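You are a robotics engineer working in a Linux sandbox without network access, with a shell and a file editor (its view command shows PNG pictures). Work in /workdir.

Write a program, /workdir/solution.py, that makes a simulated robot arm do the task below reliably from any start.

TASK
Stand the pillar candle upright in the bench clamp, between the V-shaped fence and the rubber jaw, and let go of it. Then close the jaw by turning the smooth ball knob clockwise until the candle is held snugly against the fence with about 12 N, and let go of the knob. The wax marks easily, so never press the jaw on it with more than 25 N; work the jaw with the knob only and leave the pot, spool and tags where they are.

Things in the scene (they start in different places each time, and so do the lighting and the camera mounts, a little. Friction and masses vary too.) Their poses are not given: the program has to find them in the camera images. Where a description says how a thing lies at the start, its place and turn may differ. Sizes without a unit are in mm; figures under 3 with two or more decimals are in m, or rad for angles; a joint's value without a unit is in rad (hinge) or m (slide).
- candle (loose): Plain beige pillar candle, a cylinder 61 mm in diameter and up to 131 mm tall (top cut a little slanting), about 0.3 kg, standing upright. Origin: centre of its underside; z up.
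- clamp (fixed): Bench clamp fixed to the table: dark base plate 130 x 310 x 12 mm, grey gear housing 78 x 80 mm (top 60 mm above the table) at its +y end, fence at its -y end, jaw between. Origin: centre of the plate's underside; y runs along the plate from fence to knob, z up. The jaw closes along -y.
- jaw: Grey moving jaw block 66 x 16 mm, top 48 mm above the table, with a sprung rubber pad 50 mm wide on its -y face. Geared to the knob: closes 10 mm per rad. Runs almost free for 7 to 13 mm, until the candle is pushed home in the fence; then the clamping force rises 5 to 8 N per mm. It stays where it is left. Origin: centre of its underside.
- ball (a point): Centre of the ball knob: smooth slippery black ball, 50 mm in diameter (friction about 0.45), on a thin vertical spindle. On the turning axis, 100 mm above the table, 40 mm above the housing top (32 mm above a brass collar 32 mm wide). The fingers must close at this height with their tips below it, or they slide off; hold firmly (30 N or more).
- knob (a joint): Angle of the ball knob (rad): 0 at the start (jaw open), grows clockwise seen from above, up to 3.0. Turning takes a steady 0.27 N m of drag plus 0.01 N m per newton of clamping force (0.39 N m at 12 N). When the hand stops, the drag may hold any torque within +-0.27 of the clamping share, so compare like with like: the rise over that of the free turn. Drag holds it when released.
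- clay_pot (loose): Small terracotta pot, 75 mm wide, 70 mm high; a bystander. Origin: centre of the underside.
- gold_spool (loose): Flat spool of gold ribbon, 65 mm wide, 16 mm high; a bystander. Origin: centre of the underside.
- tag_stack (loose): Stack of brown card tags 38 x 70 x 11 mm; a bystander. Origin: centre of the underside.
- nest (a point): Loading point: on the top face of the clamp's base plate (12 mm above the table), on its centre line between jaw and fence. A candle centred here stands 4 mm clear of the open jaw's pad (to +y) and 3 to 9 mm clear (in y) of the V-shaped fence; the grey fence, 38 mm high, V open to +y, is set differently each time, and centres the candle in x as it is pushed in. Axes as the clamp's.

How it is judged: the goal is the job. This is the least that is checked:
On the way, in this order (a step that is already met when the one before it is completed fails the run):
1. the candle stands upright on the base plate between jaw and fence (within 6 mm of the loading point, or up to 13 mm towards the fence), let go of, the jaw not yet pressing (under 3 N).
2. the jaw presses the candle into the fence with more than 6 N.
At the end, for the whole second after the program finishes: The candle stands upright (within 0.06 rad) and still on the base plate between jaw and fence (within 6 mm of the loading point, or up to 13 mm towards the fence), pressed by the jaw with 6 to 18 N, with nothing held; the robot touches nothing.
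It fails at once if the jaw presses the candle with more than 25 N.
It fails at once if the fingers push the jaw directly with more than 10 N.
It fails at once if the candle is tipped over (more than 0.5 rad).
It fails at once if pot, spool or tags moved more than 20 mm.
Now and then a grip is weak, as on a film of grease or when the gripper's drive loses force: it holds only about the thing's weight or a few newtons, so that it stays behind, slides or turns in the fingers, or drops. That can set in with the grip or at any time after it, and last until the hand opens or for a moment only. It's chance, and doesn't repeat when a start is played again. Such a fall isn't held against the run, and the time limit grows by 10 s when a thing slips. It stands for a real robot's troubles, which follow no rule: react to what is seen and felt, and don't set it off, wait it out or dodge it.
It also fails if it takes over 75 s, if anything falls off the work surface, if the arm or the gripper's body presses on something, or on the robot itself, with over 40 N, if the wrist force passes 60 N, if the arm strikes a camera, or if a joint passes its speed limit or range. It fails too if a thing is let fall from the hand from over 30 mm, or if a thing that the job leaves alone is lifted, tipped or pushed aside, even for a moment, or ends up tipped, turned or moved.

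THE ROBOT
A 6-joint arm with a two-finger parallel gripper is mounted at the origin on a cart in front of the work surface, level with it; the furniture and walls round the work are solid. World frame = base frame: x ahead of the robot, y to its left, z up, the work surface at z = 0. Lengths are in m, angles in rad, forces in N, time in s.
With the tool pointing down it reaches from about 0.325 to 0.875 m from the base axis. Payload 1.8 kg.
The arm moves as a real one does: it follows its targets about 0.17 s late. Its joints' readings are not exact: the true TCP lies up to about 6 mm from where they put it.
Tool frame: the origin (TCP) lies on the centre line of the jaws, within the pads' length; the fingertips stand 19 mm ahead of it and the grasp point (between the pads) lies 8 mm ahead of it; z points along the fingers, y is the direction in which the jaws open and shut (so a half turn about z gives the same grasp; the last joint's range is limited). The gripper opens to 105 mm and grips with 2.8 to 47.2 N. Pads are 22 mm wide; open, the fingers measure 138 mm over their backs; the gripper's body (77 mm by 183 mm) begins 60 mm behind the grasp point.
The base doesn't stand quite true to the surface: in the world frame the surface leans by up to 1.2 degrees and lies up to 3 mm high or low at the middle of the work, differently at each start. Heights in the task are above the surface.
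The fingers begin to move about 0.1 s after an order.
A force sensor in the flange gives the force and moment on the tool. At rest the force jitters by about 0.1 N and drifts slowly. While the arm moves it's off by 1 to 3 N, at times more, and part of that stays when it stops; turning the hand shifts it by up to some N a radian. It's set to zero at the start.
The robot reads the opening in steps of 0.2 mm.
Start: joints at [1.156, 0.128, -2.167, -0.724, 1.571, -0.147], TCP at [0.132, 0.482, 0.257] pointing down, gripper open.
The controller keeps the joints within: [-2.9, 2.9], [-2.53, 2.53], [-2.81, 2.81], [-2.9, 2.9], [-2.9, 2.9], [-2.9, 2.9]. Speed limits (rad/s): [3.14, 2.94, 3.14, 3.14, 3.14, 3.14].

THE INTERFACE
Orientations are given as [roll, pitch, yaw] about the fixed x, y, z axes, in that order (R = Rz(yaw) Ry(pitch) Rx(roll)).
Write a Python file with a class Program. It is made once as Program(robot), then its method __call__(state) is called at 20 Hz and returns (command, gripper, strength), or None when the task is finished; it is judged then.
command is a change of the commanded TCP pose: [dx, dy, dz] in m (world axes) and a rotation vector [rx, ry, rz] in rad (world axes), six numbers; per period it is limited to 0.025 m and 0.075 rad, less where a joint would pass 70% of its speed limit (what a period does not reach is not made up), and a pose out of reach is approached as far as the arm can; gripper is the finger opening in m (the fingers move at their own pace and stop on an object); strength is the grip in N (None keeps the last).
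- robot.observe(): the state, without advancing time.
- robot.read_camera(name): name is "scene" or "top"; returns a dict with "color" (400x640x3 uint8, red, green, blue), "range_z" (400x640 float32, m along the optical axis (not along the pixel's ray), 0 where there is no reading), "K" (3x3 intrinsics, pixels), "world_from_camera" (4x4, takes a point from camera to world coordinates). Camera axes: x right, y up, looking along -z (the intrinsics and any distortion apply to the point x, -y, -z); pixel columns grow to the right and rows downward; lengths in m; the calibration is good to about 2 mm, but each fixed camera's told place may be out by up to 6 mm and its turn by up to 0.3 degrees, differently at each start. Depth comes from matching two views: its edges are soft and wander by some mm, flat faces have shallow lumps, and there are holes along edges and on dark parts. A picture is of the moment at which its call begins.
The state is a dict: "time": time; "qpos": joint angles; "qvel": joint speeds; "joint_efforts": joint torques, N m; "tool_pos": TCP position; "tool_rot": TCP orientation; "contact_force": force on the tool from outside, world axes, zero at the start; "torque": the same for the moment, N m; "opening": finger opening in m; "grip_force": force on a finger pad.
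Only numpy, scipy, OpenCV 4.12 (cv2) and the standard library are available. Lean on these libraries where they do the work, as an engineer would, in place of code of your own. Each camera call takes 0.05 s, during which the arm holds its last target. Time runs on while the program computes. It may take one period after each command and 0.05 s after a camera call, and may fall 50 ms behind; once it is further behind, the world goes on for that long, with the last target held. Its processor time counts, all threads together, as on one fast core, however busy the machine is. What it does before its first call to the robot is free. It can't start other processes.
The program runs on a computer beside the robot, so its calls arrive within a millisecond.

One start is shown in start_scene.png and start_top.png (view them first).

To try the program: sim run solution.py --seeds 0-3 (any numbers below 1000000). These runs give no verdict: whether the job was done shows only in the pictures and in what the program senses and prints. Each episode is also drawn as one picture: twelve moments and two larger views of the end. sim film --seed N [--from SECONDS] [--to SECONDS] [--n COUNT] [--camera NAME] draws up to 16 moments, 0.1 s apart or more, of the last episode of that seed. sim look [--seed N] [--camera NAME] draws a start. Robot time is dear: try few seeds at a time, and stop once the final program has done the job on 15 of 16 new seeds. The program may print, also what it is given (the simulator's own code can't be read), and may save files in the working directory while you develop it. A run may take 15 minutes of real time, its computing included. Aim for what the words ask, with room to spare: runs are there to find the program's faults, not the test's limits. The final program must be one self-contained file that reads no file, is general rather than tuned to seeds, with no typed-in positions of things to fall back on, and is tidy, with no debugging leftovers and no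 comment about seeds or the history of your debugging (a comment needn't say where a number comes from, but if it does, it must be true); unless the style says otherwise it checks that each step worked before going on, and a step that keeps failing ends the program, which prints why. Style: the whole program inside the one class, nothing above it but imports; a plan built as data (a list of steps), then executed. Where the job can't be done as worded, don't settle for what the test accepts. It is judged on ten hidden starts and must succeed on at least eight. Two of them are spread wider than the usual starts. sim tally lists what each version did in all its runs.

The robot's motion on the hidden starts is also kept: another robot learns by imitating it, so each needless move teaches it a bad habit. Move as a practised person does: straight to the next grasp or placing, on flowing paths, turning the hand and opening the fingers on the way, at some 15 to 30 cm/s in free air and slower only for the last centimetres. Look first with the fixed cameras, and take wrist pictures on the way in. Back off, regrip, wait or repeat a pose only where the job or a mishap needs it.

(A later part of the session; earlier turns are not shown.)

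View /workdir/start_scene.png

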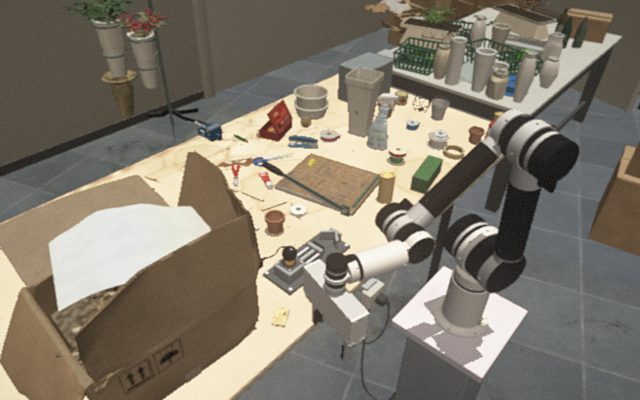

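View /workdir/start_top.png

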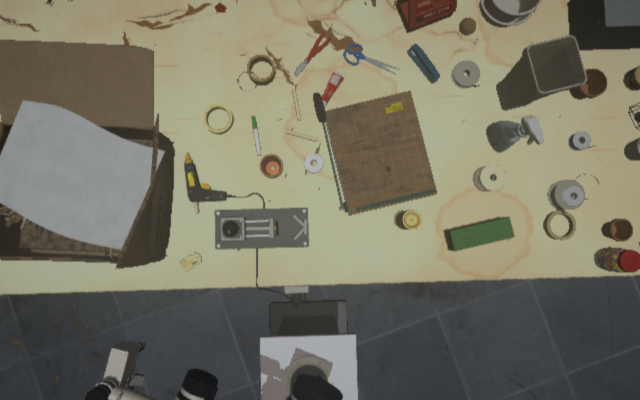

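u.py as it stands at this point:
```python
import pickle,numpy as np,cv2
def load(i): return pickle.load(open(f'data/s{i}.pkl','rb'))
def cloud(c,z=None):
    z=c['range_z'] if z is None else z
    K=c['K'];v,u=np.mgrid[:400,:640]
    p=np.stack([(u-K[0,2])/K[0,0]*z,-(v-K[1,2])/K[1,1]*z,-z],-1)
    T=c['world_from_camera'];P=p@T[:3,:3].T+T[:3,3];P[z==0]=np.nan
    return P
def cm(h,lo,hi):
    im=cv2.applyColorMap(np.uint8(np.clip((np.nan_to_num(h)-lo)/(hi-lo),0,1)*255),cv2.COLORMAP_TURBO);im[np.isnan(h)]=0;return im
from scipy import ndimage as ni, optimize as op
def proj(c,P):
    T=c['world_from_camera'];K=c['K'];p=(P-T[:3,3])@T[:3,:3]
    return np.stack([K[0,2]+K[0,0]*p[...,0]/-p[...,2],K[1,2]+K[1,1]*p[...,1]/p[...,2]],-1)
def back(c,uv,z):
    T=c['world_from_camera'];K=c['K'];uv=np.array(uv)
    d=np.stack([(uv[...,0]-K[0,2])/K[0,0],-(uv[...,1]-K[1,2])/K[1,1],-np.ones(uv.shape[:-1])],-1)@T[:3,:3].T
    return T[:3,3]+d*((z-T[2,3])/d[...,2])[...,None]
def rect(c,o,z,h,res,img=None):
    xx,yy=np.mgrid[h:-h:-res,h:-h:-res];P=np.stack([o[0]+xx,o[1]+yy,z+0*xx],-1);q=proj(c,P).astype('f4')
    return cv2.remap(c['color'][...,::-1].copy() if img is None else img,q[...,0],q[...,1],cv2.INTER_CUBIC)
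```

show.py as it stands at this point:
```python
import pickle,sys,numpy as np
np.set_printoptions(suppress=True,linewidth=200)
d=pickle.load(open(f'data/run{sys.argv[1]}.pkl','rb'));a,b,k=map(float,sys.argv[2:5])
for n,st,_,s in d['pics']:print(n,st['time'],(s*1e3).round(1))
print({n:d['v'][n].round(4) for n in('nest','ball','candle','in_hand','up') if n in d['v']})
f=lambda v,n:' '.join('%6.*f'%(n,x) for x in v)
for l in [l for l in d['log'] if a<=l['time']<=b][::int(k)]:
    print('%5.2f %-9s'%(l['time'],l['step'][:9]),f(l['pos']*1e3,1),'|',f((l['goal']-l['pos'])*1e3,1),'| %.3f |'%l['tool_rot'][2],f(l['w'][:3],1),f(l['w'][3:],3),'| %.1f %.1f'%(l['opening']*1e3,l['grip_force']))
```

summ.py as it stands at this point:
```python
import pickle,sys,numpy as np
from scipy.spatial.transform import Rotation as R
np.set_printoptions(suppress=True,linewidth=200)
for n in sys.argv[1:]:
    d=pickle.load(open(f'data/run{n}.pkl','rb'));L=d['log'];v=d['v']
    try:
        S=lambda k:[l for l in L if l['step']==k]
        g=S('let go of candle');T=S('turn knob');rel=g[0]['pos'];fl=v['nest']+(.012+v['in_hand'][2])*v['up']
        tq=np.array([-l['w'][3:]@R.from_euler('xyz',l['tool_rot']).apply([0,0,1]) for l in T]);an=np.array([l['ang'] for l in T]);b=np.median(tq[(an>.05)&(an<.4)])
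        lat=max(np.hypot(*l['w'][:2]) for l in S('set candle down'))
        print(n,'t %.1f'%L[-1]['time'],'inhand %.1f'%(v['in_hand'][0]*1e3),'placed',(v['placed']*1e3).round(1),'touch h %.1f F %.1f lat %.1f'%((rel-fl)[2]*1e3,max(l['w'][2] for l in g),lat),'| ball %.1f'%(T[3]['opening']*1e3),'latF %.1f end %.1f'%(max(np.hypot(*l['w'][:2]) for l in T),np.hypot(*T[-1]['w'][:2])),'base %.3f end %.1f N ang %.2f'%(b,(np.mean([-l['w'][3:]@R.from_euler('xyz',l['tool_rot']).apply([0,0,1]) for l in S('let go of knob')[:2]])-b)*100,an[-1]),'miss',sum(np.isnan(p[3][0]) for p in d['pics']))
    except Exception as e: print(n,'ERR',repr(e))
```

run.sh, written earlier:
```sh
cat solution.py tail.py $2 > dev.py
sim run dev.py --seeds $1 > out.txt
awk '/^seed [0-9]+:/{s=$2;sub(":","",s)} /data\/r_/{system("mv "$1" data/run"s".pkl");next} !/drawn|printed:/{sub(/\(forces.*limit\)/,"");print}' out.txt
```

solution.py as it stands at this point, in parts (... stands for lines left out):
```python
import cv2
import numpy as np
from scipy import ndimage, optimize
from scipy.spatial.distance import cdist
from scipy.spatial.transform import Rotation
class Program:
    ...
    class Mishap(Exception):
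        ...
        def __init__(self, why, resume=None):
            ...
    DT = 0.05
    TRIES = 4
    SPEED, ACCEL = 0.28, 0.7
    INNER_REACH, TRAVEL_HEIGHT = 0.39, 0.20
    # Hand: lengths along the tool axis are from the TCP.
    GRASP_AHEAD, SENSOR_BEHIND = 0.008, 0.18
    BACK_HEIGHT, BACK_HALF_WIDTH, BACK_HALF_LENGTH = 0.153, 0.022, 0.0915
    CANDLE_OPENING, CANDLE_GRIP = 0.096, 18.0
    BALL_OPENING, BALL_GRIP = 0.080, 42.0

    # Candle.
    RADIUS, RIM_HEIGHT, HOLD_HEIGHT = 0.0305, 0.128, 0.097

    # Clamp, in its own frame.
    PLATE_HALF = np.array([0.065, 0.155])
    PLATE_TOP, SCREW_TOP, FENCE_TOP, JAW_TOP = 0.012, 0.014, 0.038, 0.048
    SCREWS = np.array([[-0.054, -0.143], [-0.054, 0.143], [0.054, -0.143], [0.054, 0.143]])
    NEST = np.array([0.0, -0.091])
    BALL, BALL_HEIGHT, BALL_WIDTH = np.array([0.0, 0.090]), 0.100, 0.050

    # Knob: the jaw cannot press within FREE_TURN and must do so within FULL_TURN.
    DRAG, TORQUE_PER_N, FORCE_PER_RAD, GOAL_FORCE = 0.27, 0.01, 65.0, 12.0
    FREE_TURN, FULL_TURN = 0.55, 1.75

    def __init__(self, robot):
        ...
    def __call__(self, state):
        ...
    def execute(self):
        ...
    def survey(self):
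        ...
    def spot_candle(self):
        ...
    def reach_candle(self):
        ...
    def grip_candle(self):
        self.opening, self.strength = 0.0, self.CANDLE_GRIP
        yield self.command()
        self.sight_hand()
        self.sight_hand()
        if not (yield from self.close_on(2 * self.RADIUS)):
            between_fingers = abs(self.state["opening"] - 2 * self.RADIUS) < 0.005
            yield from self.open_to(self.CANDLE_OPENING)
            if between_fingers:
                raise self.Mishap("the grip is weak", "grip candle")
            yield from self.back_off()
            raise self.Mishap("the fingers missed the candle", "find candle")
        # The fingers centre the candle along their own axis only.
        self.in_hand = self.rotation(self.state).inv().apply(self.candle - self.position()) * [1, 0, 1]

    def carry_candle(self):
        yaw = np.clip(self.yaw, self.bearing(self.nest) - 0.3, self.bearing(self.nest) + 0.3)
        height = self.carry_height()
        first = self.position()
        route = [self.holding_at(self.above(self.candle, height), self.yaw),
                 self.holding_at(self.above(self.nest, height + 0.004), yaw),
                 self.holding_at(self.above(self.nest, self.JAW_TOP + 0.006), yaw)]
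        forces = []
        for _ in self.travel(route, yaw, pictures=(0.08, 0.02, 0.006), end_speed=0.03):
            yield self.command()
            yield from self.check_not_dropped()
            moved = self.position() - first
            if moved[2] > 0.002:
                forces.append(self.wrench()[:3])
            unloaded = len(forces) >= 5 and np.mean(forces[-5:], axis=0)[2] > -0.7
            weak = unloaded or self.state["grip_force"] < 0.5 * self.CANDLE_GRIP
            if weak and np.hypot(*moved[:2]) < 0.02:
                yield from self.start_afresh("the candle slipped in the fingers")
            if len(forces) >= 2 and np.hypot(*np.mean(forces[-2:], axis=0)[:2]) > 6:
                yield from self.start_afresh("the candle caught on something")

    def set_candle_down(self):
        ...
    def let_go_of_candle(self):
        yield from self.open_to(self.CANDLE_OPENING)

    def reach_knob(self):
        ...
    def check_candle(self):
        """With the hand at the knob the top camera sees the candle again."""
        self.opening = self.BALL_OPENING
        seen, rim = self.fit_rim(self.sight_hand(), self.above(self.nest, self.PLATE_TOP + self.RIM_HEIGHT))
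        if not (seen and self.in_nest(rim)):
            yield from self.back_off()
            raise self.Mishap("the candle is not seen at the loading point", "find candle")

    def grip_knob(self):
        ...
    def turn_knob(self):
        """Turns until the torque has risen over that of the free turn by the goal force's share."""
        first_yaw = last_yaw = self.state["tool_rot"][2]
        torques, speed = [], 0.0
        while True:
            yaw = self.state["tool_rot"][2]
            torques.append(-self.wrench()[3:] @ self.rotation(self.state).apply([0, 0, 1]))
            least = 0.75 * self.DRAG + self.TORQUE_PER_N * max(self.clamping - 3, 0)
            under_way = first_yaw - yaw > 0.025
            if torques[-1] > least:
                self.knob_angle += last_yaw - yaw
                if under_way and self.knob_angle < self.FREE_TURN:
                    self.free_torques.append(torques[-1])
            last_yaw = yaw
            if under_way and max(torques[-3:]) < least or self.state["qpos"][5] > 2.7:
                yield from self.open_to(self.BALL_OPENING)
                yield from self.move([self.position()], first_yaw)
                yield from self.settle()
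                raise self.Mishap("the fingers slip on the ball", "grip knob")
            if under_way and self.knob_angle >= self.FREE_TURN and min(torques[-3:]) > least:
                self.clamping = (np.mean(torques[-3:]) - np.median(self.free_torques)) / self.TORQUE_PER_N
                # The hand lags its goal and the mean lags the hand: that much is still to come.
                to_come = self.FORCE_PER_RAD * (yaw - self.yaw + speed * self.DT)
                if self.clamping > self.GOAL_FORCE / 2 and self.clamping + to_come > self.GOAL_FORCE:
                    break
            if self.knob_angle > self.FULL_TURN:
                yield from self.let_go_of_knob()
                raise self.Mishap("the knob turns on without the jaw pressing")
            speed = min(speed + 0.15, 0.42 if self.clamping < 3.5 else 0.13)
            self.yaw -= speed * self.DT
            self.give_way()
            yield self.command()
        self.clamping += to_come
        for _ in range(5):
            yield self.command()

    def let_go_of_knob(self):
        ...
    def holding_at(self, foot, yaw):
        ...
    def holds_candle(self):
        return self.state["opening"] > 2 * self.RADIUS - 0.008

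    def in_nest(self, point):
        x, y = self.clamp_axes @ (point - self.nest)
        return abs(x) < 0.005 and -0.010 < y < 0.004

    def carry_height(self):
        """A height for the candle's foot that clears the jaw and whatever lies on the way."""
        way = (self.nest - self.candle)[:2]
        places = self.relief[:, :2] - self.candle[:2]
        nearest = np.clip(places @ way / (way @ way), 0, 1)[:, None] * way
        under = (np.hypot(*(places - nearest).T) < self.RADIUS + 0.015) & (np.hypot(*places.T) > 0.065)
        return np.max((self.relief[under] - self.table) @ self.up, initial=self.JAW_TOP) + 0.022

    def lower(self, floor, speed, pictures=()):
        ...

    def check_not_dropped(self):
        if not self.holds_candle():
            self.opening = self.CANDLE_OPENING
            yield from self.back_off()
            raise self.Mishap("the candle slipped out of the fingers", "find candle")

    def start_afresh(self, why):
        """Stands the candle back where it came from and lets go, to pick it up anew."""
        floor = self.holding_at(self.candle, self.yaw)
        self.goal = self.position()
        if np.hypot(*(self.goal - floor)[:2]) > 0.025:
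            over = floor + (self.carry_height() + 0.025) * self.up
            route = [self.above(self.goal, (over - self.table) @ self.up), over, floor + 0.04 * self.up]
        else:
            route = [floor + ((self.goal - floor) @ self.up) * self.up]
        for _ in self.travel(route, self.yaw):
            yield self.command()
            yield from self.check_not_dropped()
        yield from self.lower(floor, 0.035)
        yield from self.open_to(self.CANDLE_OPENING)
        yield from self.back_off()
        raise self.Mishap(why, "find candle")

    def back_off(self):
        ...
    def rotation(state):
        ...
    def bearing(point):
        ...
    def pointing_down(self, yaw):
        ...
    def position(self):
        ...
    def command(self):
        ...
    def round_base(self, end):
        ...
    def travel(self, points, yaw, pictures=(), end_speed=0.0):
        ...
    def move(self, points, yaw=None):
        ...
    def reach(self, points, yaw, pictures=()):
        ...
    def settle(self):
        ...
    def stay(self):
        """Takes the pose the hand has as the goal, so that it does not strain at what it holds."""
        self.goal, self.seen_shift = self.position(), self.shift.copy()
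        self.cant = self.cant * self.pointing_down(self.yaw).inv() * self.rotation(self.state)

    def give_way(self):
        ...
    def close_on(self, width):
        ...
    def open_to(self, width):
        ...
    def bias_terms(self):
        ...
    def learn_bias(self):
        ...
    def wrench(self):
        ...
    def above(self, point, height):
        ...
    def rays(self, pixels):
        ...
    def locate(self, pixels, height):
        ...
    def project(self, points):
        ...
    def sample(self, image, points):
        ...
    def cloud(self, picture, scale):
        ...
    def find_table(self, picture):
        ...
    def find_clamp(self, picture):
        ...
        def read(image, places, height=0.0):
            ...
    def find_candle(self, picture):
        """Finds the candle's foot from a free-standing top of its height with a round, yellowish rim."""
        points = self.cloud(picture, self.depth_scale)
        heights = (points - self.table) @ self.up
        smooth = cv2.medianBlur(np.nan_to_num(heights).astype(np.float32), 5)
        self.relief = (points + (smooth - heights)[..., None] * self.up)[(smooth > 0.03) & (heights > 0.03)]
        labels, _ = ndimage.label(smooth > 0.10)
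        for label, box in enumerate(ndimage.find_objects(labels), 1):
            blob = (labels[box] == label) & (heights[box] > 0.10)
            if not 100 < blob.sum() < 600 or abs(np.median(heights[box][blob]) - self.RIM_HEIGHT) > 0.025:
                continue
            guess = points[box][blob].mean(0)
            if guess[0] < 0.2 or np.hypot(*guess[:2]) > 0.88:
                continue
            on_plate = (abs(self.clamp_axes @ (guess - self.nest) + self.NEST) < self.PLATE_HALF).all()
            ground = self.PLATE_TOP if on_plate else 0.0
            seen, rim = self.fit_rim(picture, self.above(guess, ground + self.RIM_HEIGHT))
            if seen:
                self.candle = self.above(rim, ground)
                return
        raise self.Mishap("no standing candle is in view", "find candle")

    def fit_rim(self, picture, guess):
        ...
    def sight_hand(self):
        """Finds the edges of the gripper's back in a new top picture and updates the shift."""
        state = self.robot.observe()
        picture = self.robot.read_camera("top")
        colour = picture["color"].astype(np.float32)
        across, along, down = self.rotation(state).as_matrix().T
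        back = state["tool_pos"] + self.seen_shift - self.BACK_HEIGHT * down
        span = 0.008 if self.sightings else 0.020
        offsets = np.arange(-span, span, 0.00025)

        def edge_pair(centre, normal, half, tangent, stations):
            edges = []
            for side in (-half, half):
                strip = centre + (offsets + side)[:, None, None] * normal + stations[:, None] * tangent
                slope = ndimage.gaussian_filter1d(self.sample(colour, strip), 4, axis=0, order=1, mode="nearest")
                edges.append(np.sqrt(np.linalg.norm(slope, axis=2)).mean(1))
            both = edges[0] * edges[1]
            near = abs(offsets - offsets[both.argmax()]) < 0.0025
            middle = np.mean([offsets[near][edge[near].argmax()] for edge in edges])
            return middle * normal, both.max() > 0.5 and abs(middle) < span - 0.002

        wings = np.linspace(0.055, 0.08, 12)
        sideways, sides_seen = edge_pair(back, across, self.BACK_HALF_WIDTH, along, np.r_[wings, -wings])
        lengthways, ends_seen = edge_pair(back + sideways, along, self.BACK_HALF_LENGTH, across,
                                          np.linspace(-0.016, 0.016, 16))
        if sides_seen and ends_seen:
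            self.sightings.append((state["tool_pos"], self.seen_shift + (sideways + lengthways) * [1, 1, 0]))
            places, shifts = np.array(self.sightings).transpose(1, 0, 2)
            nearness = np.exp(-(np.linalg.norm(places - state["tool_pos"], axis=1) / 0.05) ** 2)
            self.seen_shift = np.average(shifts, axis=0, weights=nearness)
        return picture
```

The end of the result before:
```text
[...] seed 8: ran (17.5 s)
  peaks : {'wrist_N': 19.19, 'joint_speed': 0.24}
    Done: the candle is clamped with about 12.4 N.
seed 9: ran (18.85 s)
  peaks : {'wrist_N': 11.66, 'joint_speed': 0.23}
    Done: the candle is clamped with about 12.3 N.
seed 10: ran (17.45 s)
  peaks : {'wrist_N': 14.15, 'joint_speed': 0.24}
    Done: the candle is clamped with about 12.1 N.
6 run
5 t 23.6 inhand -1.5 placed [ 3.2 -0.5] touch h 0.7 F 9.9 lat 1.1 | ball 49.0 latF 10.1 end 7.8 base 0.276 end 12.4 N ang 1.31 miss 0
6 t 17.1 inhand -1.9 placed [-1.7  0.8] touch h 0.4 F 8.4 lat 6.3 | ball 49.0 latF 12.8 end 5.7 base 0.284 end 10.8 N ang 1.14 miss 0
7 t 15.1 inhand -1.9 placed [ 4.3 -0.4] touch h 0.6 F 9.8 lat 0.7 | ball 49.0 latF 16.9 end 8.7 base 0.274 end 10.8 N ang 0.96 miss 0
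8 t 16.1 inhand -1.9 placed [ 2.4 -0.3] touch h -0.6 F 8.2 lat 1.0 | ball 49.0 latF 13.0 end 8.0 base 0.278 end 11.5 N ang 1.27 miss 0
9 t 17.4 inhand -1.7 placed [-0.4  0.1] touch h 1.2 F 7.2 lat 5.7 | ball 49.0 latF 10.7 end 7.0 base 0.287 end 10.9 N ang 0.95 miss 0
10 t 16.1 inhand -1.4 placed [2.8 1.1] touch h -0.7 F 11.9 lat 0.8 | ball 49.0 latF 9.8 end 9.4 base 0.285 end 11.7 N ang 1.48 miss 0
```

```bash
cd /workdir; cat > v.py <<'E'
from u import *
from solution import Program
from scipy.spatial.transform import Rotation as R
np.set_printoptions(suppress=True,linewidth=200)
rows=[]
for n in (7,8,10):
    d=pickle.load(open(f'data/run{n}.pkl','rb'));v=d['v'];p=Program.__new__(Program);vars(p).update(v)
    row=[]
    for k,idx in(('reach candle',0),('grip candle',0),('set candle down',-1),('check candle',0)):
        _,st,col,sh=[x for x in d['pics'] if x[0]==k][idx]
        M=R.from_euler('xyz',st['tool_rot']).as_matrix();b=st['tool_pos']+sh-.153*M[:,2]
        if k=='check candle': b=p.nest+.14*p.up
        if k=='reach candle': b=p.candle+.128*p.up
        xx,yy=np.mgrid[.06:-.06:-.0004,-.1:.1:.0004];im=p.sample(col[...,::-1].copy(),b+xx[...,None]*M[:,0]+yy[...,None]*M[:,1])
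        if k in('check candle','reach candle'): cv2.circle(im,(250,150),76,(0,0,255))
        else: cv2.rectangle(im,(250-229,150-55),(250+229,150+55),(0,0,255))
        row.append(im[:300,:500])
    rows.append(np.hstack(row))
    L=d['log']
    for k in('carry candle','let go of candle'):
        l=[l for l in L if l['step']==k][0];r=R.from_euler('xyz',l['tool_rot'])
        print(n,k,l['tool_rot'][2].round(2),((-r.apply([0,0,1])-v['up'])*1e3).round(1),(v['clamp_axes']@(l['pos']+r.apply(v['in_hand'])-v['nest'])*1e3).round(1),(l['shift']*1e3).round(1),v['up'].round(3),v['candle'].round(3))
    print([(a[:5],(s*1e3).round(1)[:2].tolist()) for a,_,_,s in d['pics']])
cv2.imwrite('pics/a.png',np.vstack(rows))
E
python3 v.py;  python3 show.py 5 6.8 9 2 | grep '|'
```

View /workdir/pics/a.png

```text
7 carry candle -0.64 [-4.5  3.9 -0. ] [ 142.9 -409. ] [ 2.3 -2.6  0. ] [-0.013 -0.018  1.   ] [ 0.508 -0.371 -0.006]
7 let go of candle -0.17 [-8.8  2.2 -0.1] [0.7 0.5] [ 1.1 -0.7  0. ] [-0.013 -0.018  1.   ] [ 0.508 -0.371 -0.006]
[('reach', [0.5, -0.9]), ('reach', [1.6, -2.0]), ('grip ', [2.5, -2.8]), ('grip ', [2.4, -2.7]), ('carry', [1.0, -0.8]), ('carry', [0.8, -0.6]), ('carry', [0.9, -0.8]), ('set c', [1.3, -0.8]), ('set c', [1.2, -0.8]), ('reach', [1.3, -0.9]), ('reach', [1.7, -0.6]), ('check', [2.1, -0.4])]
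8 carry candle -0.84 [-3.4  4.8  0. ] [-155.1 -416.3] [-2.5 -2.9  0. ] [ 0.005 -0.     1.   ] [ 0.375 -0.422  0.   ]
8 let go of candle -0.29 [-8.6  3.1  0. ] [0.9 0.4] [-1.  -2.8  0. ] [ 0.005 -0.     1.   ] [ 0.375 -0.422  0.   ]
[('reach', [-1.6, -1.2]), ('reach', [-2.9, -1.6]), ('grip ', [-2.4, -3.3]), ('grip ', [-2.5, -3.2]), ('carry', [-1.4, -3.6]), ('carry', [-1.2, -3.2]), ('carry', [-1.0, -3.0]), ('set c', [-0.8, -2.6]), ('set c', [-0.9, -2.6]), ('reach', [-0.3, -3.9]), ('reach', [-0.1, -3.1]), ('check', [0.1, -2.4])]
10 carry candle -0.69 [-3.9  4.5  0.1] [  75.7 -305.7] [-1.1  1.4  0. ] [ 0.01  -0.012  1.   ] [ 0.448 -0.372 -0.004]
10 let go of candle -0.43 [-10.2   5.7   0.1] [1.6 0.3] [-0.3  1.7  0. ] [ 0.01  -0.012  1.   ] [ 0.448 -0.372 -0.004]
[('reach', [-1.3, 1.9]), ('reach', [-1.2, 1.5]), ('grip ', [-1.1, 1.3]), ('grip ', [-1.1, 1.4]), ('carry', [-0.3, 1.5]), ('carry', [-0.4, 1.7]), ('carry', [-0.4, 1.7]), ('set c', [-0.2, 1.9]), ('set c', [-0.2, 1.7]), ('reach', [0.2, 1.5]), ('reach', [0.8, 1.9]), ('check', [1.0, 2.4])]
 6.80 carry can  447.3 -235.5  213.8 |   -8.2   62.8   -0.4 | -0.288 |   -0.5   -0.7   -0.5 -0.026 -0.031  0.005 | 96.1 0.0
 6.90 carry can  442.4 -207.9  213.9 |   -8.6   62.8   -0.4 | -0.256 |    0.3    0.1   -1.6 -0.041 -0.014  0.002 | 96.1 0.0
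 7.00 carry can  437.5 -180.4  213.9 |   -8.6   61.0   -0.5 | -0.232 |    1.0    0.1   -0.4 -0.013 -0.012  0.004 | 96.1 0.0
 7.10 carry can  432.7 -153.1  214.0 |   -7.3   52.8   -0.6 | -0.215 |   -0.3   -0.1   -0.4 -0.006 -0.030 -0.017 | 96.1 0.0
 7.20 carry can  428.3 -128.4  214.2 |   -5.2   40.2   -0.8 | -0.205 |   -0.9    1.2    0.2  0.021 -0.017 -0.003 | 96.1 0.0
 7.30 carry can  424.8 -109.0  214.4 |   -2.7   25.8   -1.0 | -0.201 |   -0.1    0.2    0.0  0.037  0.015  0.013 | 96.1 0.0
 7.40 carry can  422.8  -95.5  214.6 |   -0.8   12.9   -1.2 | -0.199 |    0.3   -0.7    0.3  0.012 -0.006  0.003 | 96.1 0.0
 7.50 reach can  422.1  -87.8  214.5 |    0.2    4.0   -1.1 | -0.196 |    0.8    0.2   -0.1  0.009 -0.024 -0.020 | 96.1 0.0
 7.65 reach can  422.0  -84.0  214.1 |    1.5   -6.3   -1.1 | -0.194 |    0.2    0.0   -0.1 -0.010 -0.020  0.003 | 96.1 0.0
 7.75 reach can  422.0  -83.9  214.0 |    4.1  -20.1   -2.0 | -0.195 |    0.2   -0.0   -0.4 -0.038 -0.013 -0.007 | 96.1 0.0
 7.85 reach can  422.7  -87.2  214.7 |    7.4  -37.4   -3.9 | -0.201 |   -0.4    0.5   -0.9  0.033  0.043  0.014 | 96.1 0.0
 7.95 reach can  426.6 -100.8  215.5 |    8.7  -50.4   -6.4 | -0.218 |    0.3    1.1   -0.3  0.065  0.012  0.003 | 96.1 0.0
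 8.05 reach can  430.9 -121.2  213.8 |    9.7  -57.3   -6.4 | -0.245 |    1.1    0.9   -0.5  0.040  0.002 -0.010 | 96.1 0.0
 8.15 reach can  435.9 -145.9  211.8 |   10.1  -60.1   -6.1 | -0.278 |    0.2   -0.6   -0.2  0.018 -0.022 -0.011 | 96.1 0.0
 8.25 reach can  441.2 -172.6  209.9 |   10.1  -60.9   -6.0 | -0.315 |    0.5    1.5   -0.0  0.017  0.000 -0.006 | 96.1 0.0
 8.40 reach can  449.1 -211.2  207.0 |   10.2  -63.4   -5.7 | -0.375 |    0.3   -0.3   -1.0 -0.055 -0.028 -0.026 | 96.1 0.0
 8.50 reach can  453.9 -235.0  205.7 |   10.7  -67.0   -6.1 | -0.411 |   -0.6    1.1    0.1  0.054  0.010 -0.009 | 96.1 0.0
 8.60 reach can  460.5 -265.5  204.8 |    9.5  -63.9   -7.0 | -0.459 |    0.2    1.4    1.0 -0.004 -0.002  0.006 | 96.1 0.0
 8.70 reach can  465.8 -294.7  202.1 |    9.3  -61.1   -6.4 | -0.504 |    1.6   -0.8   -0.5 -0.009 -0.008 -0.013 | 96.1 0.0
 8.80 reach can  471.0 -322.9  200.1 |    9.3  -59.7  -15.4 | -0.546 |    0.9    0.8    0.2 -0.017 -0.023 -0.003 | 96.1 0.0
 8.95 reach can  477.2 -357.1  195.2 |    5.1  -35.5  -23.1 | -0.598 |   -0.4    0.9    0.6  0.024  0.006  0.012 | 96.1 0.0
```

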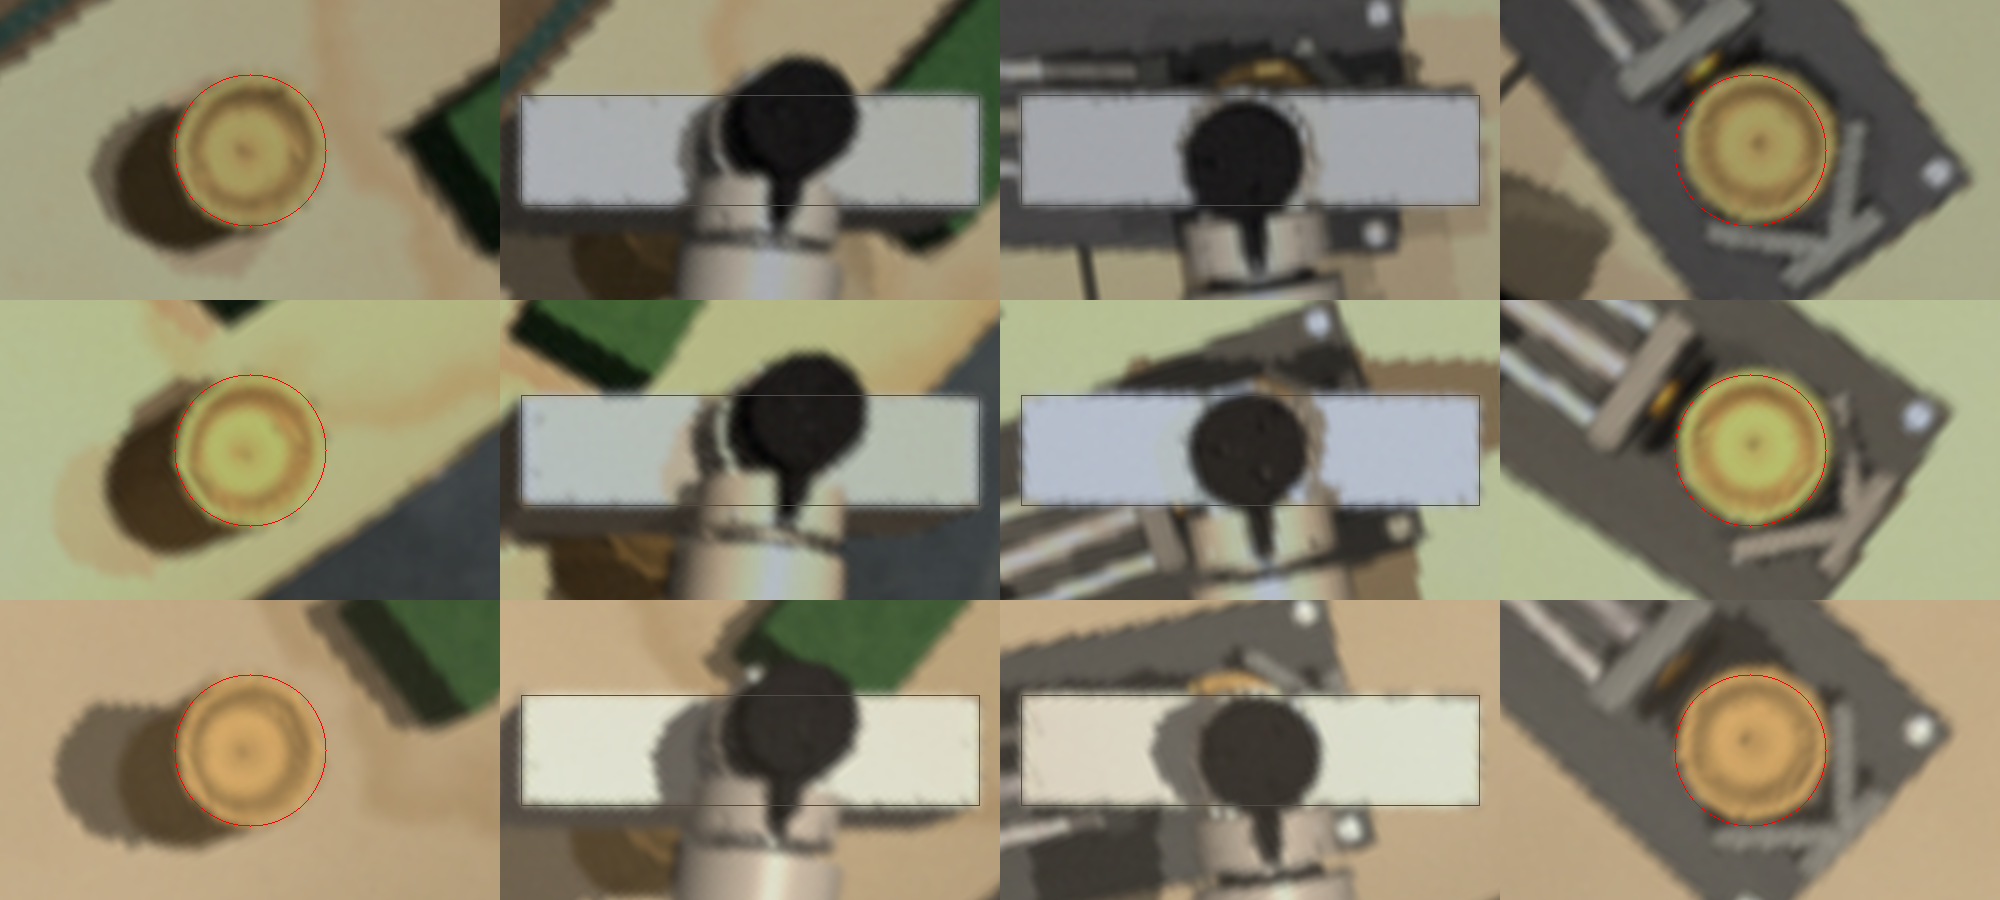

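```bash
cd /workdir; cat > v.py <<'E'
from u import *
from solution import Program
from scipy.spatial.transform import Rotation as R
np.set_printoptions(suppress=True,linewidth=200)
class Rb:
    def read_camera(s,n): return s.c
    def observe(s): return s.st
for i in range(8):
    d=load(i);r=Rb();r.c=d['top'][0];r.st=d['st'];p=Program(r);list(p.survey());list(p.spot_candle())
    col=np.mean([x['color'] for x in d['top']],0).astype('f4')
    rim=p.candle+p.RIM_HEIGHT*p.up;eye=p.camera[:3,3];ray=(rim-eye)/((eye-rim)@p.up)
    out=ray+p.up;a0=np.arctan2(-out[1],-out[0]);an=a0+np.linspace(-1.1,1.1,21);sp=np.c_[np.cos(an),np.sin(an),0*an]
    hs=np.arange(.10,.15,.0005);feet=rim+(p.RIM_HEIGHT-hs)[:,None]*ray-hs[:,None]*p.up
    pr=p.sample(col,feet[:,None]+.0303*sp).mean(2);g=ni.gaussian_filter1d(pr,6,axis=0,order=1)
    print(i,'rim h',hs[g.mean(1).argmax()].round(4),g.mean(1).max().round(1),np.linalg.norm(out).round(2))
for n in (0,2,3,4,5,7,8,10):
    d=pickle.load(open(f'data/run{n}.pkl','rb'));T=[l for l in d['log'] if l['step']=='turn knob']
    if not T: continue
    tq=np.array([-l['w'][3:]@R.from_euler('xyz',l['tool_rot']).apply([0,0,1]) for l in T]);an=np.array([l['ang'] for l in T])
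    print(n,(d['v']['placed']*1e3).round(1),' '.join('%3.0f'%(1e3*tq[(an>a)&(an<=a+.07)].mean()) for a in np.arange(0.02,an[-1]-.02,.07)))
E
python3 v.py; python3 show.py 5 4.7 6.3 1 | grep '|'
```

```text
0 rim h 0.126 1.6 0.26
1 rim h 0.12 0.8 0.26
2 rim h 0.1275 1.1 0.19
3 rim h 0.12 1.1 0.2
4 rim h 0.115 1.5 0.21
5 rim h 0.122 1.2 0.26
6 rim h 0.119 1.2 0.21
7 rim h 0.127 1.3 0.25
2 [2.6 0.1] 274 283 294 288 281 282 288 286 282 293 307 305 313 341 375
3 [ 2.  -0.5] 267 276 278 275 275 278 274 276 279 275 276 278 287 282 306 301 321 366
4 [1.8 0.6] 276 275 272 279 276 284 274 275 271 286 274 282 281 281 279 281 284 323 369
5 [ 3.2 -0.5] 274 283 276 273 282 278 278 269 276 277 271 277 275 272 276 281 301 344 392
7 [ 4.3 -0.4] 263 274 273 280 266 277 279 283 294 294 287 300 338 373
8 [ 2.4 -0.3] 284 282 274 280 286 279 272 290 287 292 279 289 291 291 291 299 343 382
10 [2.8 1.1] 279 289 275 287 285 290 292 289 291 293 297 299 299 289 295 303 293 289 305 346 381
 4.70 grip cand  482.5 -397.9  101.9 |   -1.0   -0.0   -3.4 | -0.693 |    0.2   -0.3    0.5 -0.022 -0.032 -0.015 | 84.2 0.0
 4.75 grip cand  482.5 -398.0  101.6 |   -1.0    0.1   -3.2 | -0.692 |    0.3    0.1    0.2  0.003 -0.024 -0.017 | 75.4 0.0
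 4.80 grip cand  482.4 -398.0  101.3 |   -0.9    0.2   -2.9 | -0.692 |   -0.4   -0.5    0.5 -0.278  0.199 -0.025 | 65.9 1.3
 4.85 carry can  482.5 -398.1  101.2 |   -0.0   -0.0    1.3 | -0.692 |    0.8    1.0    2.0  0.263 -0.193 -0.012 | 61.1 17.9
 4.90 carry can  482.5 -398.2  101.2 |   -0.1    0.0    3.6 | -0.692 |    0.4    1.2    4.2  0.325 -0.139  0.003 | 61.1 17.9
 4.95 carry can  482.5 -398.2  101.2 |   -0.1   -0.1    7.9 | -0.692 |    0.3    1.5    4.0  0.351 -0.141 -0.004 | 61.1 17.9
 5.00 carry can  482.5 -398.2  101.2 |   -0.1   -0.2   14.0 | -0.692 |    0.3    1.1    4.1  0.347 -0.120  0.005 | 61.1 17.9
 5.05 carry can  482.3 -397.9  100.9 |   -0.0   -0.4   -0.0 | -0.691 |    0.8    1.3   -0.9  0.170 -0.123 -0.025 | 60.5 6.7
 5.10 carry can  481.9 -397.5  101.8 |    0.4   -0.9   -0.9 | -0.688 |    1.3    2.1   -1.4  0.091 -0.057 -0.005 | 59.7 5.6
 5.15 carry can  481.9 -397.6  104.1 |    0.3   -0.8   -0.0 | -0.686 |    1.0    1.2    0.9  0.014 -0.022 -0.003 | 59.5 5.5
 5.20 carry can  482.1 -397.8  104.8 |    0.2   -0.7   -0.7 | -0.684 |    0.4    0.6    0.5  0.029 -0.055  0.003 | 59.5 5.4
 5.25 carry can  482.0 -397.8  104.8 |    0.2   -0.7   -0.7 | -0.683 |    0.4    0.2   -0.1 -0.028 -0.014 -0.014 | 59.5 5.4
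 5.30 carry can  482.0 -397.8  104.8 |    0.2   -0.7   -0.7 | -0.683 |    0.6    0.1   -0.3 -0.002 -0.016 -0.015 | 63.7 0.0
 5.35 carry can  482.0 -397.8  104.8 |    0.2   -0.7   -0.7 | -0.682 |    0.3    0.1   -0.0 -0.007 -0.019 -0.003 | 71.4 0.0
 5.40 carry can  482.0 -397.8  104.8 |    0.2   -0.7    0.6 | -0.682 |    0.1   -0.0   -0.7  0.002 -0.022 -0.015 | 80.2 0.0
 5.45 carry can  482.0 -397.8  104.8 |    0.2   -0.8    2.9 | -0.682 |    0.6   -0.1   -0.2 -0.010 -0.026 -0.010 | 89.2 0.0
 5.50 carry can  482.0 -397.8  104.8 |    0.2   -0.8    7.2 | -0.681 |    0.6    0.2   -0.0 -0.022 -0.020 -0.011 | 93.7 0.0
 5.55 carry can  482.0 -397.8  104.8 |    0.2   -1.0   13.3 | -0.680 |    0.8   -0.1   -0.6 -0.011 -0.032 -0.015 | 95.3 0.0
 5.60 carry can  482.1 -397.8  105.3 |    0.1   -1.0   20.7 | -0.678 |    0.8    0.0   -1.3 -0.017 -0.023 -0.010 | 95.7 0.0
 5.65 carry can  482.1 -397.8  107.1 |    0.1   -1.2   28.5 | -0.674 |   -0.1   -0.1   -1.1 -0.051 -0.029 -0.006 | 95.9 0.0
 5.70 carry can  481.3 -397.0  109.9 |    0.9   -2.2   37.0 | -0.668 |    0.8   -0.4   -1.2 -0.041 -0.031 -0.021 | 95.9 0.0
 5.75 carry can  480.5 -396.2  114.9 |    1.6   -3.3   44.2 | -0.660 |    0.7    0.8   -0.9 -0.033 -0.042 -0.017 | 96.1 0.0
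 5.80 carry can  479.6 -395.3  121.6 |    2.3   -3.5   47.8 | -0.650 |   -0.0   -0.2   -0.3 -0.047  0.007 -0.002 | 96.1 0.0
 5.85 carry can  479.2 -394.9  130.3 |    2.3   -1.8   48.2 | -0.638 |    1.0   -0.4    0.4 -0.015 -0.030 -0.019 | 96.1 0.0
 5.90 carry can  479.4 -395.1  140.9 |    1.4    2.0   45.4 | -0.625 |   -0.1   -0.3    0.0 -0.005 -0.025 -0.007 | 96.1 0.0
 5.95 carry can  479.7 -395.3  152.3 |    0.1    7.3   40.9 | -0.611 |   -0.2   -0.3    0.2 -0.026 -0.034 -0.014 | 96.1 0.0
 6.00 carry can  479.4 -395.1  163.1 |   -0.9   13.6   35.9 | -0.596 |    0.6   -0.8    0.0 -0.013 -0.034 -0.020 | 96.1 0.0
 6.05 carry can  478.4 -394.0  172.8 |   -1.5   20.9   31.3 | -0.581 |    1.0   -0.5   -0.4 -0.017 -0.042 -0.024 | 96.1 0.0
 6.10 carry can  477.4 -392.9  182.1 |   -2.3   29.9   26.0 | -0.566 |   -0.4    0.5   -0.4 -0.018  0.014  0.010 | 96.1 0.0
 6.15 carry can  476.9 -391.3  191.6 |   -4.1   40.3   19.4 | -0.550 |    0.2   -0.6    0.6 -0.080 -0.020 -0.004 | 96.1 0.0
 6.20 carry can  475.8 -386.7  199.0 |   -5.6   49.0   13.8 | -0.532 |   -0.2   -1.5    0.4 -0.089 -0.026 -0.003 | 96.1 0.0
 6.25 carry can  474.1 -379.1  204.2 |   -6.5   55.1    9.2 | -0.513 |    0.1   -0.7   -0.2 -0.071 -0.018 -0.007 | 96.1 0.0
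 6.30 carry can  472.2 -369.4  208.2 |   -7.1   59.2    5.3 | -0.492 |   -0.9   -0.6   -0.2 -0.060 -0.016 -0.006 | 96.1 0.0
```

```bash
cd /workdir; cat > edit.py <<'E'
s=open('solution.py').read()
def rep(a,b):
    global s
    assert s.count(a)==1,a
    s=s.replace(a,b)
rep('''    # Candle.
    RADIUS, RIM_HEIGHT, HOLD_HEIGHT = 0.0305, 0.128, 0.097
''','''    # Candle. Once carried, its foot comes down FOOT_DRIFT further out along the tool's x.
    RADIUS, RIM_HEIGHT, HOLD_HEIGHT, FOOT_DRIFT = 0.0305, 0.122, 0.097, 0.002
''')
rep("[0.0, -0.091]","[0.0, -0.090]")
rep('''self.position()) * [1, 0, 1]
''','''self.position()) * [1, 0, 1]
        self.in_hand[0] += self.FOOT_DRIFT
''')
rep('''            if weak and np.hypot(*moved[:2]) < 0.02:
                yield from self.start_afresh("the candle slipped in the fingers")
            if len(forces) >= 2 and np.hypot(*np.mean(forces[-2:], axis=0)[:2]) > 6:
                yield from self.start_afresh("the candle caught on something")
''','''            below = self.above(self.goal, 0.0)
            if len(forces) >= 2 and np.hypot(*np.mean(forces[-2:], axis=0)[:2]) > 6:
                yield from self.start_afresh("the candle caught on something")
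            elif weak and np.hypot(*moved[:2]) < 0.02:
                yield from self.start_afresh("the candle slipped in the fingers")
            elif weak and self.is_free(below):
                yield from self.start_afresh("the candle is slipping in the fingers", below)
''')
a=s.index("    def start_afresh");b=s.index("        yield from self.open_to(self.CANDLE_OPENING)\n        yield from self.back_off()\n        raise self.Mishap(why")
s=s[:a]+'''    def start_afresh(self, why, spot=None):
        """Stands the candle on `spot`, or back where it came from, to pick it up anew."""
        floor = self.holding_at(self.candle if spot is None else spot, self.yaw)
        if spot is None:
            self.goal = self.position()
        route = [floor + ((self.goal - floor) @ self.up) * self.up]
        if np.linalg.norm(route[0] - self.goal) > 0.025:
            over = floor + (self.carry_height() + 0.025) * self.up
            route = [self.above(self.goal, (over - self.table) @ self.up), over, floor + 0.05 * self.up]
        for _ in self.travel(route, self.yaw):
            yield self.command()
            yield from self.check_not_dropped()
        yield from self.lower(floor, 0.08)
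'''+s[b:]
rep('''    def carry_height(self):''','''    def over_plate(self, point, margin=0.0):
        return (abs(self.clamp_axes @ (point - self.nest) + self.NEST) < self.PLATE_HALF + margin).all()

    def is_free(self, spot):
        """Whether the candle can stand on the bare table at `spot`."""
        room = self.RADIUS + 0.02
        others = self.relief[np.hypot(*(self.relief - self.candle)[:, :2].T) > 0.065]
        return not self.over_plate(spot, room) and np.hypot(*(others - spot)[:, :2].T).min() > room

    def carry_height(self):''')
rep('''            on_plate = (abs(self.clamp_axes @ (guess - self.nest) + self.NEST) < self.PLATE_HALF).all()
            ground = self.PLATE_TOP if on_plate else 0.0
''','''            ground = self.PLATE_TOP if self.over_plate(guess) else 0.0
''')
rep("[(smooth > 0.03) & (heights > 0.03)]","[(smooth > 0.014) & (heights > 0)]")
rep("smooth > 0.10)","smooth > 0.095)")
rep("(heights[box] > 0.10)","(heights[box] > 0.095)")
rep('''        self.opening = self.BALL_OPENING
        seen,''','''        seen,''')
rep('''            if under_way and max(torques[-3:]) < least or self.state["qpos"][5] > 2.7:
                yield from self.open_to(self.BALL_OPENING)
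                yield from self.move([self.position()], first_yaw)
                yield from self.settle()
''','''            if under_way and max(torques[-3:]) < least:
                self.stay()
                yield from self.open_to(self.BALL_OPENING)
''')
rep('''        self.goal, self.seen_shift = self.position(), self.shift.copy()
''','''        self.goal, self.yaw, self.seen_shift = self.position(), self.state["tool_rot"][2], self.shift.copy()
''')
rep('''        span = 0.008 if self.sightings else 0.020
''','''        agreed = len(self.sightings) > 1 and np.linalg.norm(self.sightings[-1][1] - self.sightings[-2][1]) < 0.003
        span = 0.008 if agreed else 0.020
''')
open('solution.py','w').write(s)
E
python3 edit.py; bash run.sh 11-16; python3 summ.py 11 12 13 14 15 16
```

```text
seed 11: ran (15.65 s)
  peaks : {'wrist_N': 15.79, 'joint_speed': 0.25}
    Done: the candle is clamped with about 12.4 N.
seed 12: ran (16.6 s)
  peaks : {'wrist_N': 20.34, 'joint_speed': 0.24}
    Done: the candle is clamped with about 13.0 N.
seed 13: ran (15.6 s)
  peaks : {'wrist_N': 15.25, 'joint_speed': 0.24}
    Done: the candle is clamped with about 12.4 N.
seed 14: ran (16.0 s)
  peaks : {'wrist_N': 29.72, 'joint_speed': 0.24}
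    Done: the candle is clamped with about 12.1 N.
seed 15: ran (16.95 s)
  peaks : {'wrist_N': 17.68, 'joint_speed': 0.26}
    Done: the candle is clamped with about 12.5 N.
seed 16: ran (16.8 s)
  peaks : {'wrist_N': 14.55, 'joint_speed': 0.23}
    Done: the candle is clamped with about 12.1 N.
6 run
11 t 14.2 inhand -0.3 placed [0.2 1.6] touch h 1.1 F 11.6 lat 0.9 | ball 49.0 latF 9.2 end 8.9 base 0.274 end 11.9 N ang 1.00 miss 0
12 t 15.2 inhand -0.1 placed [-0.2  0.8] touch h -0.2 F 10.9 lat 1.0 | ball 49.0 latF 14.8 end 7.4 base 0.279 end 13.2 N ang 1.40 miss 0
13 t 14.2 inhand 0.3 placed [-0.8  0.4] touch h -1.4 F 5.2 lat 1.7 | ball 49.0 latF 10.6 end 10.6 base 0.278 end 12.9 N ang 0.97 miss 0
14 t 14.6 inhand 0.1 placed [-0.1  0.5] touch h 0.0 F 8.9 lat 0.9 | ball 49.0 latF 19.5 end 19.3 base 0.276 end 11.5 N ang 1.21 miss 0
15 t 15.6 inhand -0.8 placed [0.4 1.3] touch h 1.2 F 12.7 lat 1.5 | ball 49.0 latF 16.2 end 9.0 base 0.284 end 11.8 N ang 1.34 miss 0
16 t 15.4 inhand 0.6 placed [0.1 0.5] touch h 1.3 F 7.8 lat 1.4 | ball 49.0 latF 12.0 end 9.5 base 0.280 end 11.8 N ang 1.46 miss 0
```

```bash
cd /workdir; cat > v.py <<'E'
import pickle,numpy as np,sys
from scipy.spatial.transform import Rotation as R
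np.set_printoptions(suppress=True,linewidth=220)
for n in map(int,sys.argv[1:]):
    d=pickle.load(open(f'data/run{n}.pkl','rb'));T=[l for l in d['log'] if l['step']=='turn knob']
    M=[R.from_euler('xyz',l['tool_rot']) for l in T];an=np.array([l['ang'] for l in T])
    F=np.array([m.inv().apply(l['w'][:3]) for m,l in zip(M,T)]);tq=np.array([-l['w'][3:]@m.apply([0,0,1]) for m,l in zip(M,T)])
    sh=d['pics'][-1][3];l=T[1]
    print(n,'ball in hand by last sighting',(M[1].inv().apply(d['v']['ball']+.1*d['v']['up']-l['tool_pos']-sh)*1e3).round(1))
    for nm,x,k in(('Fx',F[:,0],1),('Fy',F[:,1],1),('Fz',F[:,2],1),('tq',tq,1e3)): print('   ',nm,' '.join('%4.0f'%(k*x[(an>a)&(an<=a+.07)].mean()) for a in np.arange(0.02,an[-1]-.02,.07)))
E
python3 v.py 5 7 8 10 11 12 13 14 15 16
```

```text
5 ball in hand by last sighting [-1.2  1.1  7.1]
    Fx   -7   -7   -7   -6   -7   -6   -5    2    3    4    4    5    5    4    4    4    4    3    2
    Fy   -2    0    1    3    5    4    4    3    5    5    5    5    4    5    5    5    6    6    7
    Fz  -11  -10  -10  -10  -10  -10   -7    0    1    1    0   -0   -1   -1   -2   -2   -3   -4   -5
    tq  274  283  276  273  282  278  278  269  276  277  271  277  275  272  276  281  301  344  392
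7 ball in hand by last sighting [-1.2  1.5  6.7]
    Fx   -5   -5   -3   -2   -1   -2   -1   -1   -2   -3   -2   -0   -2   -3
    Fy   -0    3    3    4    5    4    5    5    5    6    6    6    7    8
    Fz  -10   -9   -8   -7   -7   -6   -5   -5   -6   -7   -7   -6   -8   -9
    tq  263  274  273  280  266  277  279  283  294  294  287  300  338  373
8 ball in hand by last sighting [-1.2  0.7  6.8]
    Fx   -4   -4   -4   -3   -3   -2   -2   -2   -2   -3   -3   -4   -4   -5   -6   -3   -4    6
    Fy    0    2    3    5    6    5    5    5    5    5    6    6    6    7    9   11   12    3
    Fz   -7   -6   -6   -6   -5   -5   -5   -5   -6   -7   -7   -8  -10  -10  -12  -12  -14   -0
    tq  284  282  274  280  286  279  272  290  287  292  279  289  291  291  291  299  343  382
10 ball in hand by last sighting [-1.2  0.5  7.2]
    Fx   -5   -4   -4   -4   -3   -2   -2   -2   -2   -2   -3   -1   -2    0    5    6    6    7    7    9    9
    Fy   -1    1    4    5    6    6    5    5    5    5    6    8    9    8    6    5    4    3    3    2    0
    Fz   -9   -8   -7   -7   -7   -7   -7   -7   -8   -9   -9   -9  -10   -6   -2   -1   -1   -2   -2   -2   -2
    tq  279  289  275  287  285  290  292  289  291  293  297  299  299  289  295  303  293  289  305  346  381
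11 ball in hand by last sighting [-1.6  1.1  7.2]
    Fx   -3   -2   -1    0    1    1    2    2    1    1    0   -1   -2   -3
    Fy    2    3    3    3    4    4    4    4    4    4    5    6    6    8
    Fz   -7   -6   -5   -4   -4   -3   -3   -4   -4   -5   -5   -7   -8   -9
    tq  276  276  268  283  276  288  279  284  284  289  285  295  320  363
12 ball in hand by last sighting [-1.1  1.2  6.8]
    Fx   -6   -5   -4   -3   -2   -3   -3   -3   -3   -1    0   -1   -2   -2   -1   -3   -1   -1    0    6
    Fy    0    3    4    4    4    4    4    4    4    4    4    4    5    7    9   11   10   11   10    4
    Fz   -8   -7   -7   -6   -6   -3   -4   -5   -5   -4   -3   -4   -6   -7   -7   -9  -11  -13  -11   -0
    tq  275  268  281  283  275  291  281  282  288  292  285  286  291  293  298  305  314  319  346  386
13 ball in hand by last sighting [-1.1  1.2  6.8]
    Fx   -7   -5   -5   -4   -3   -3   -2   -2   -2   -2   -3   -3   -3   -3
    Fy   -0    2    4    6    6    6    6    6    6    5    6    6    7    9
    Fz   -9   -8   -7   -6   -6   -6   -5   -6   -6   -7   -8   -9  -10  -11
    tq  271  281  275  284  281  280  286  296  298  288  297  303  345  387
14 ball in hand by last sighting [-1.1  0.6  7.1]
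    Fx   -7   -7   -6   -7   -7   -6   -5   -4   -1   -1    0    0    1    1    1    2    5
    Fy   -1   -0    0    1    2    1    3    4    3    3    3    3    3    2    2    2   -0
    Fz  -10  -10  -10  -10  -10  -10   -9   -8    1    1    1    2    2    2    1    2    5
    tq  278  273  274  272  268  281  284  272  284  276  276  279  291  295  293  319  358
15 ball in hand by last sighting [-1.6  0.7  7.3]
    Fx   -0    2    4    5    7    7    8    9    9    9    9    9    8    8    6    3    5   12   10
    Fy   12   12   12   12   12   11   11   10   10    9    9    9    9   10    8    6    4   -5   -1
    Fz   -2   -0    0    1    1    1    2    1    1    1    0   -1   -2   -5   -8  -13  -13   -3   -6
    tq  278  277  286  289  284  297  283  288  284  289  286  292  283  286  294  299  306  325  378
16 ball in hand by last sighting [-1.1  1.4  7. ]
    Fx   -7   -6   -6   -5   -5   -4   -4   -1   -2   -0    0    0    1    2    2    1   -1    2    2    3    3
    Fy   -0    1    4    5    5    6    6    5    5    6    7    8    7    6    7    7    8    6    5    7    9
    Fz  -11  -12  -10  -10  -10  -10  -10   -2   -2   -2   -2   -2   -3   -4   -6   -7   -8   -2   -4   -4   -6
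    tq  272  268  284  284  282  281  283  289  293  282  281  283  295  289  305  294  309  306  311  346  386
```

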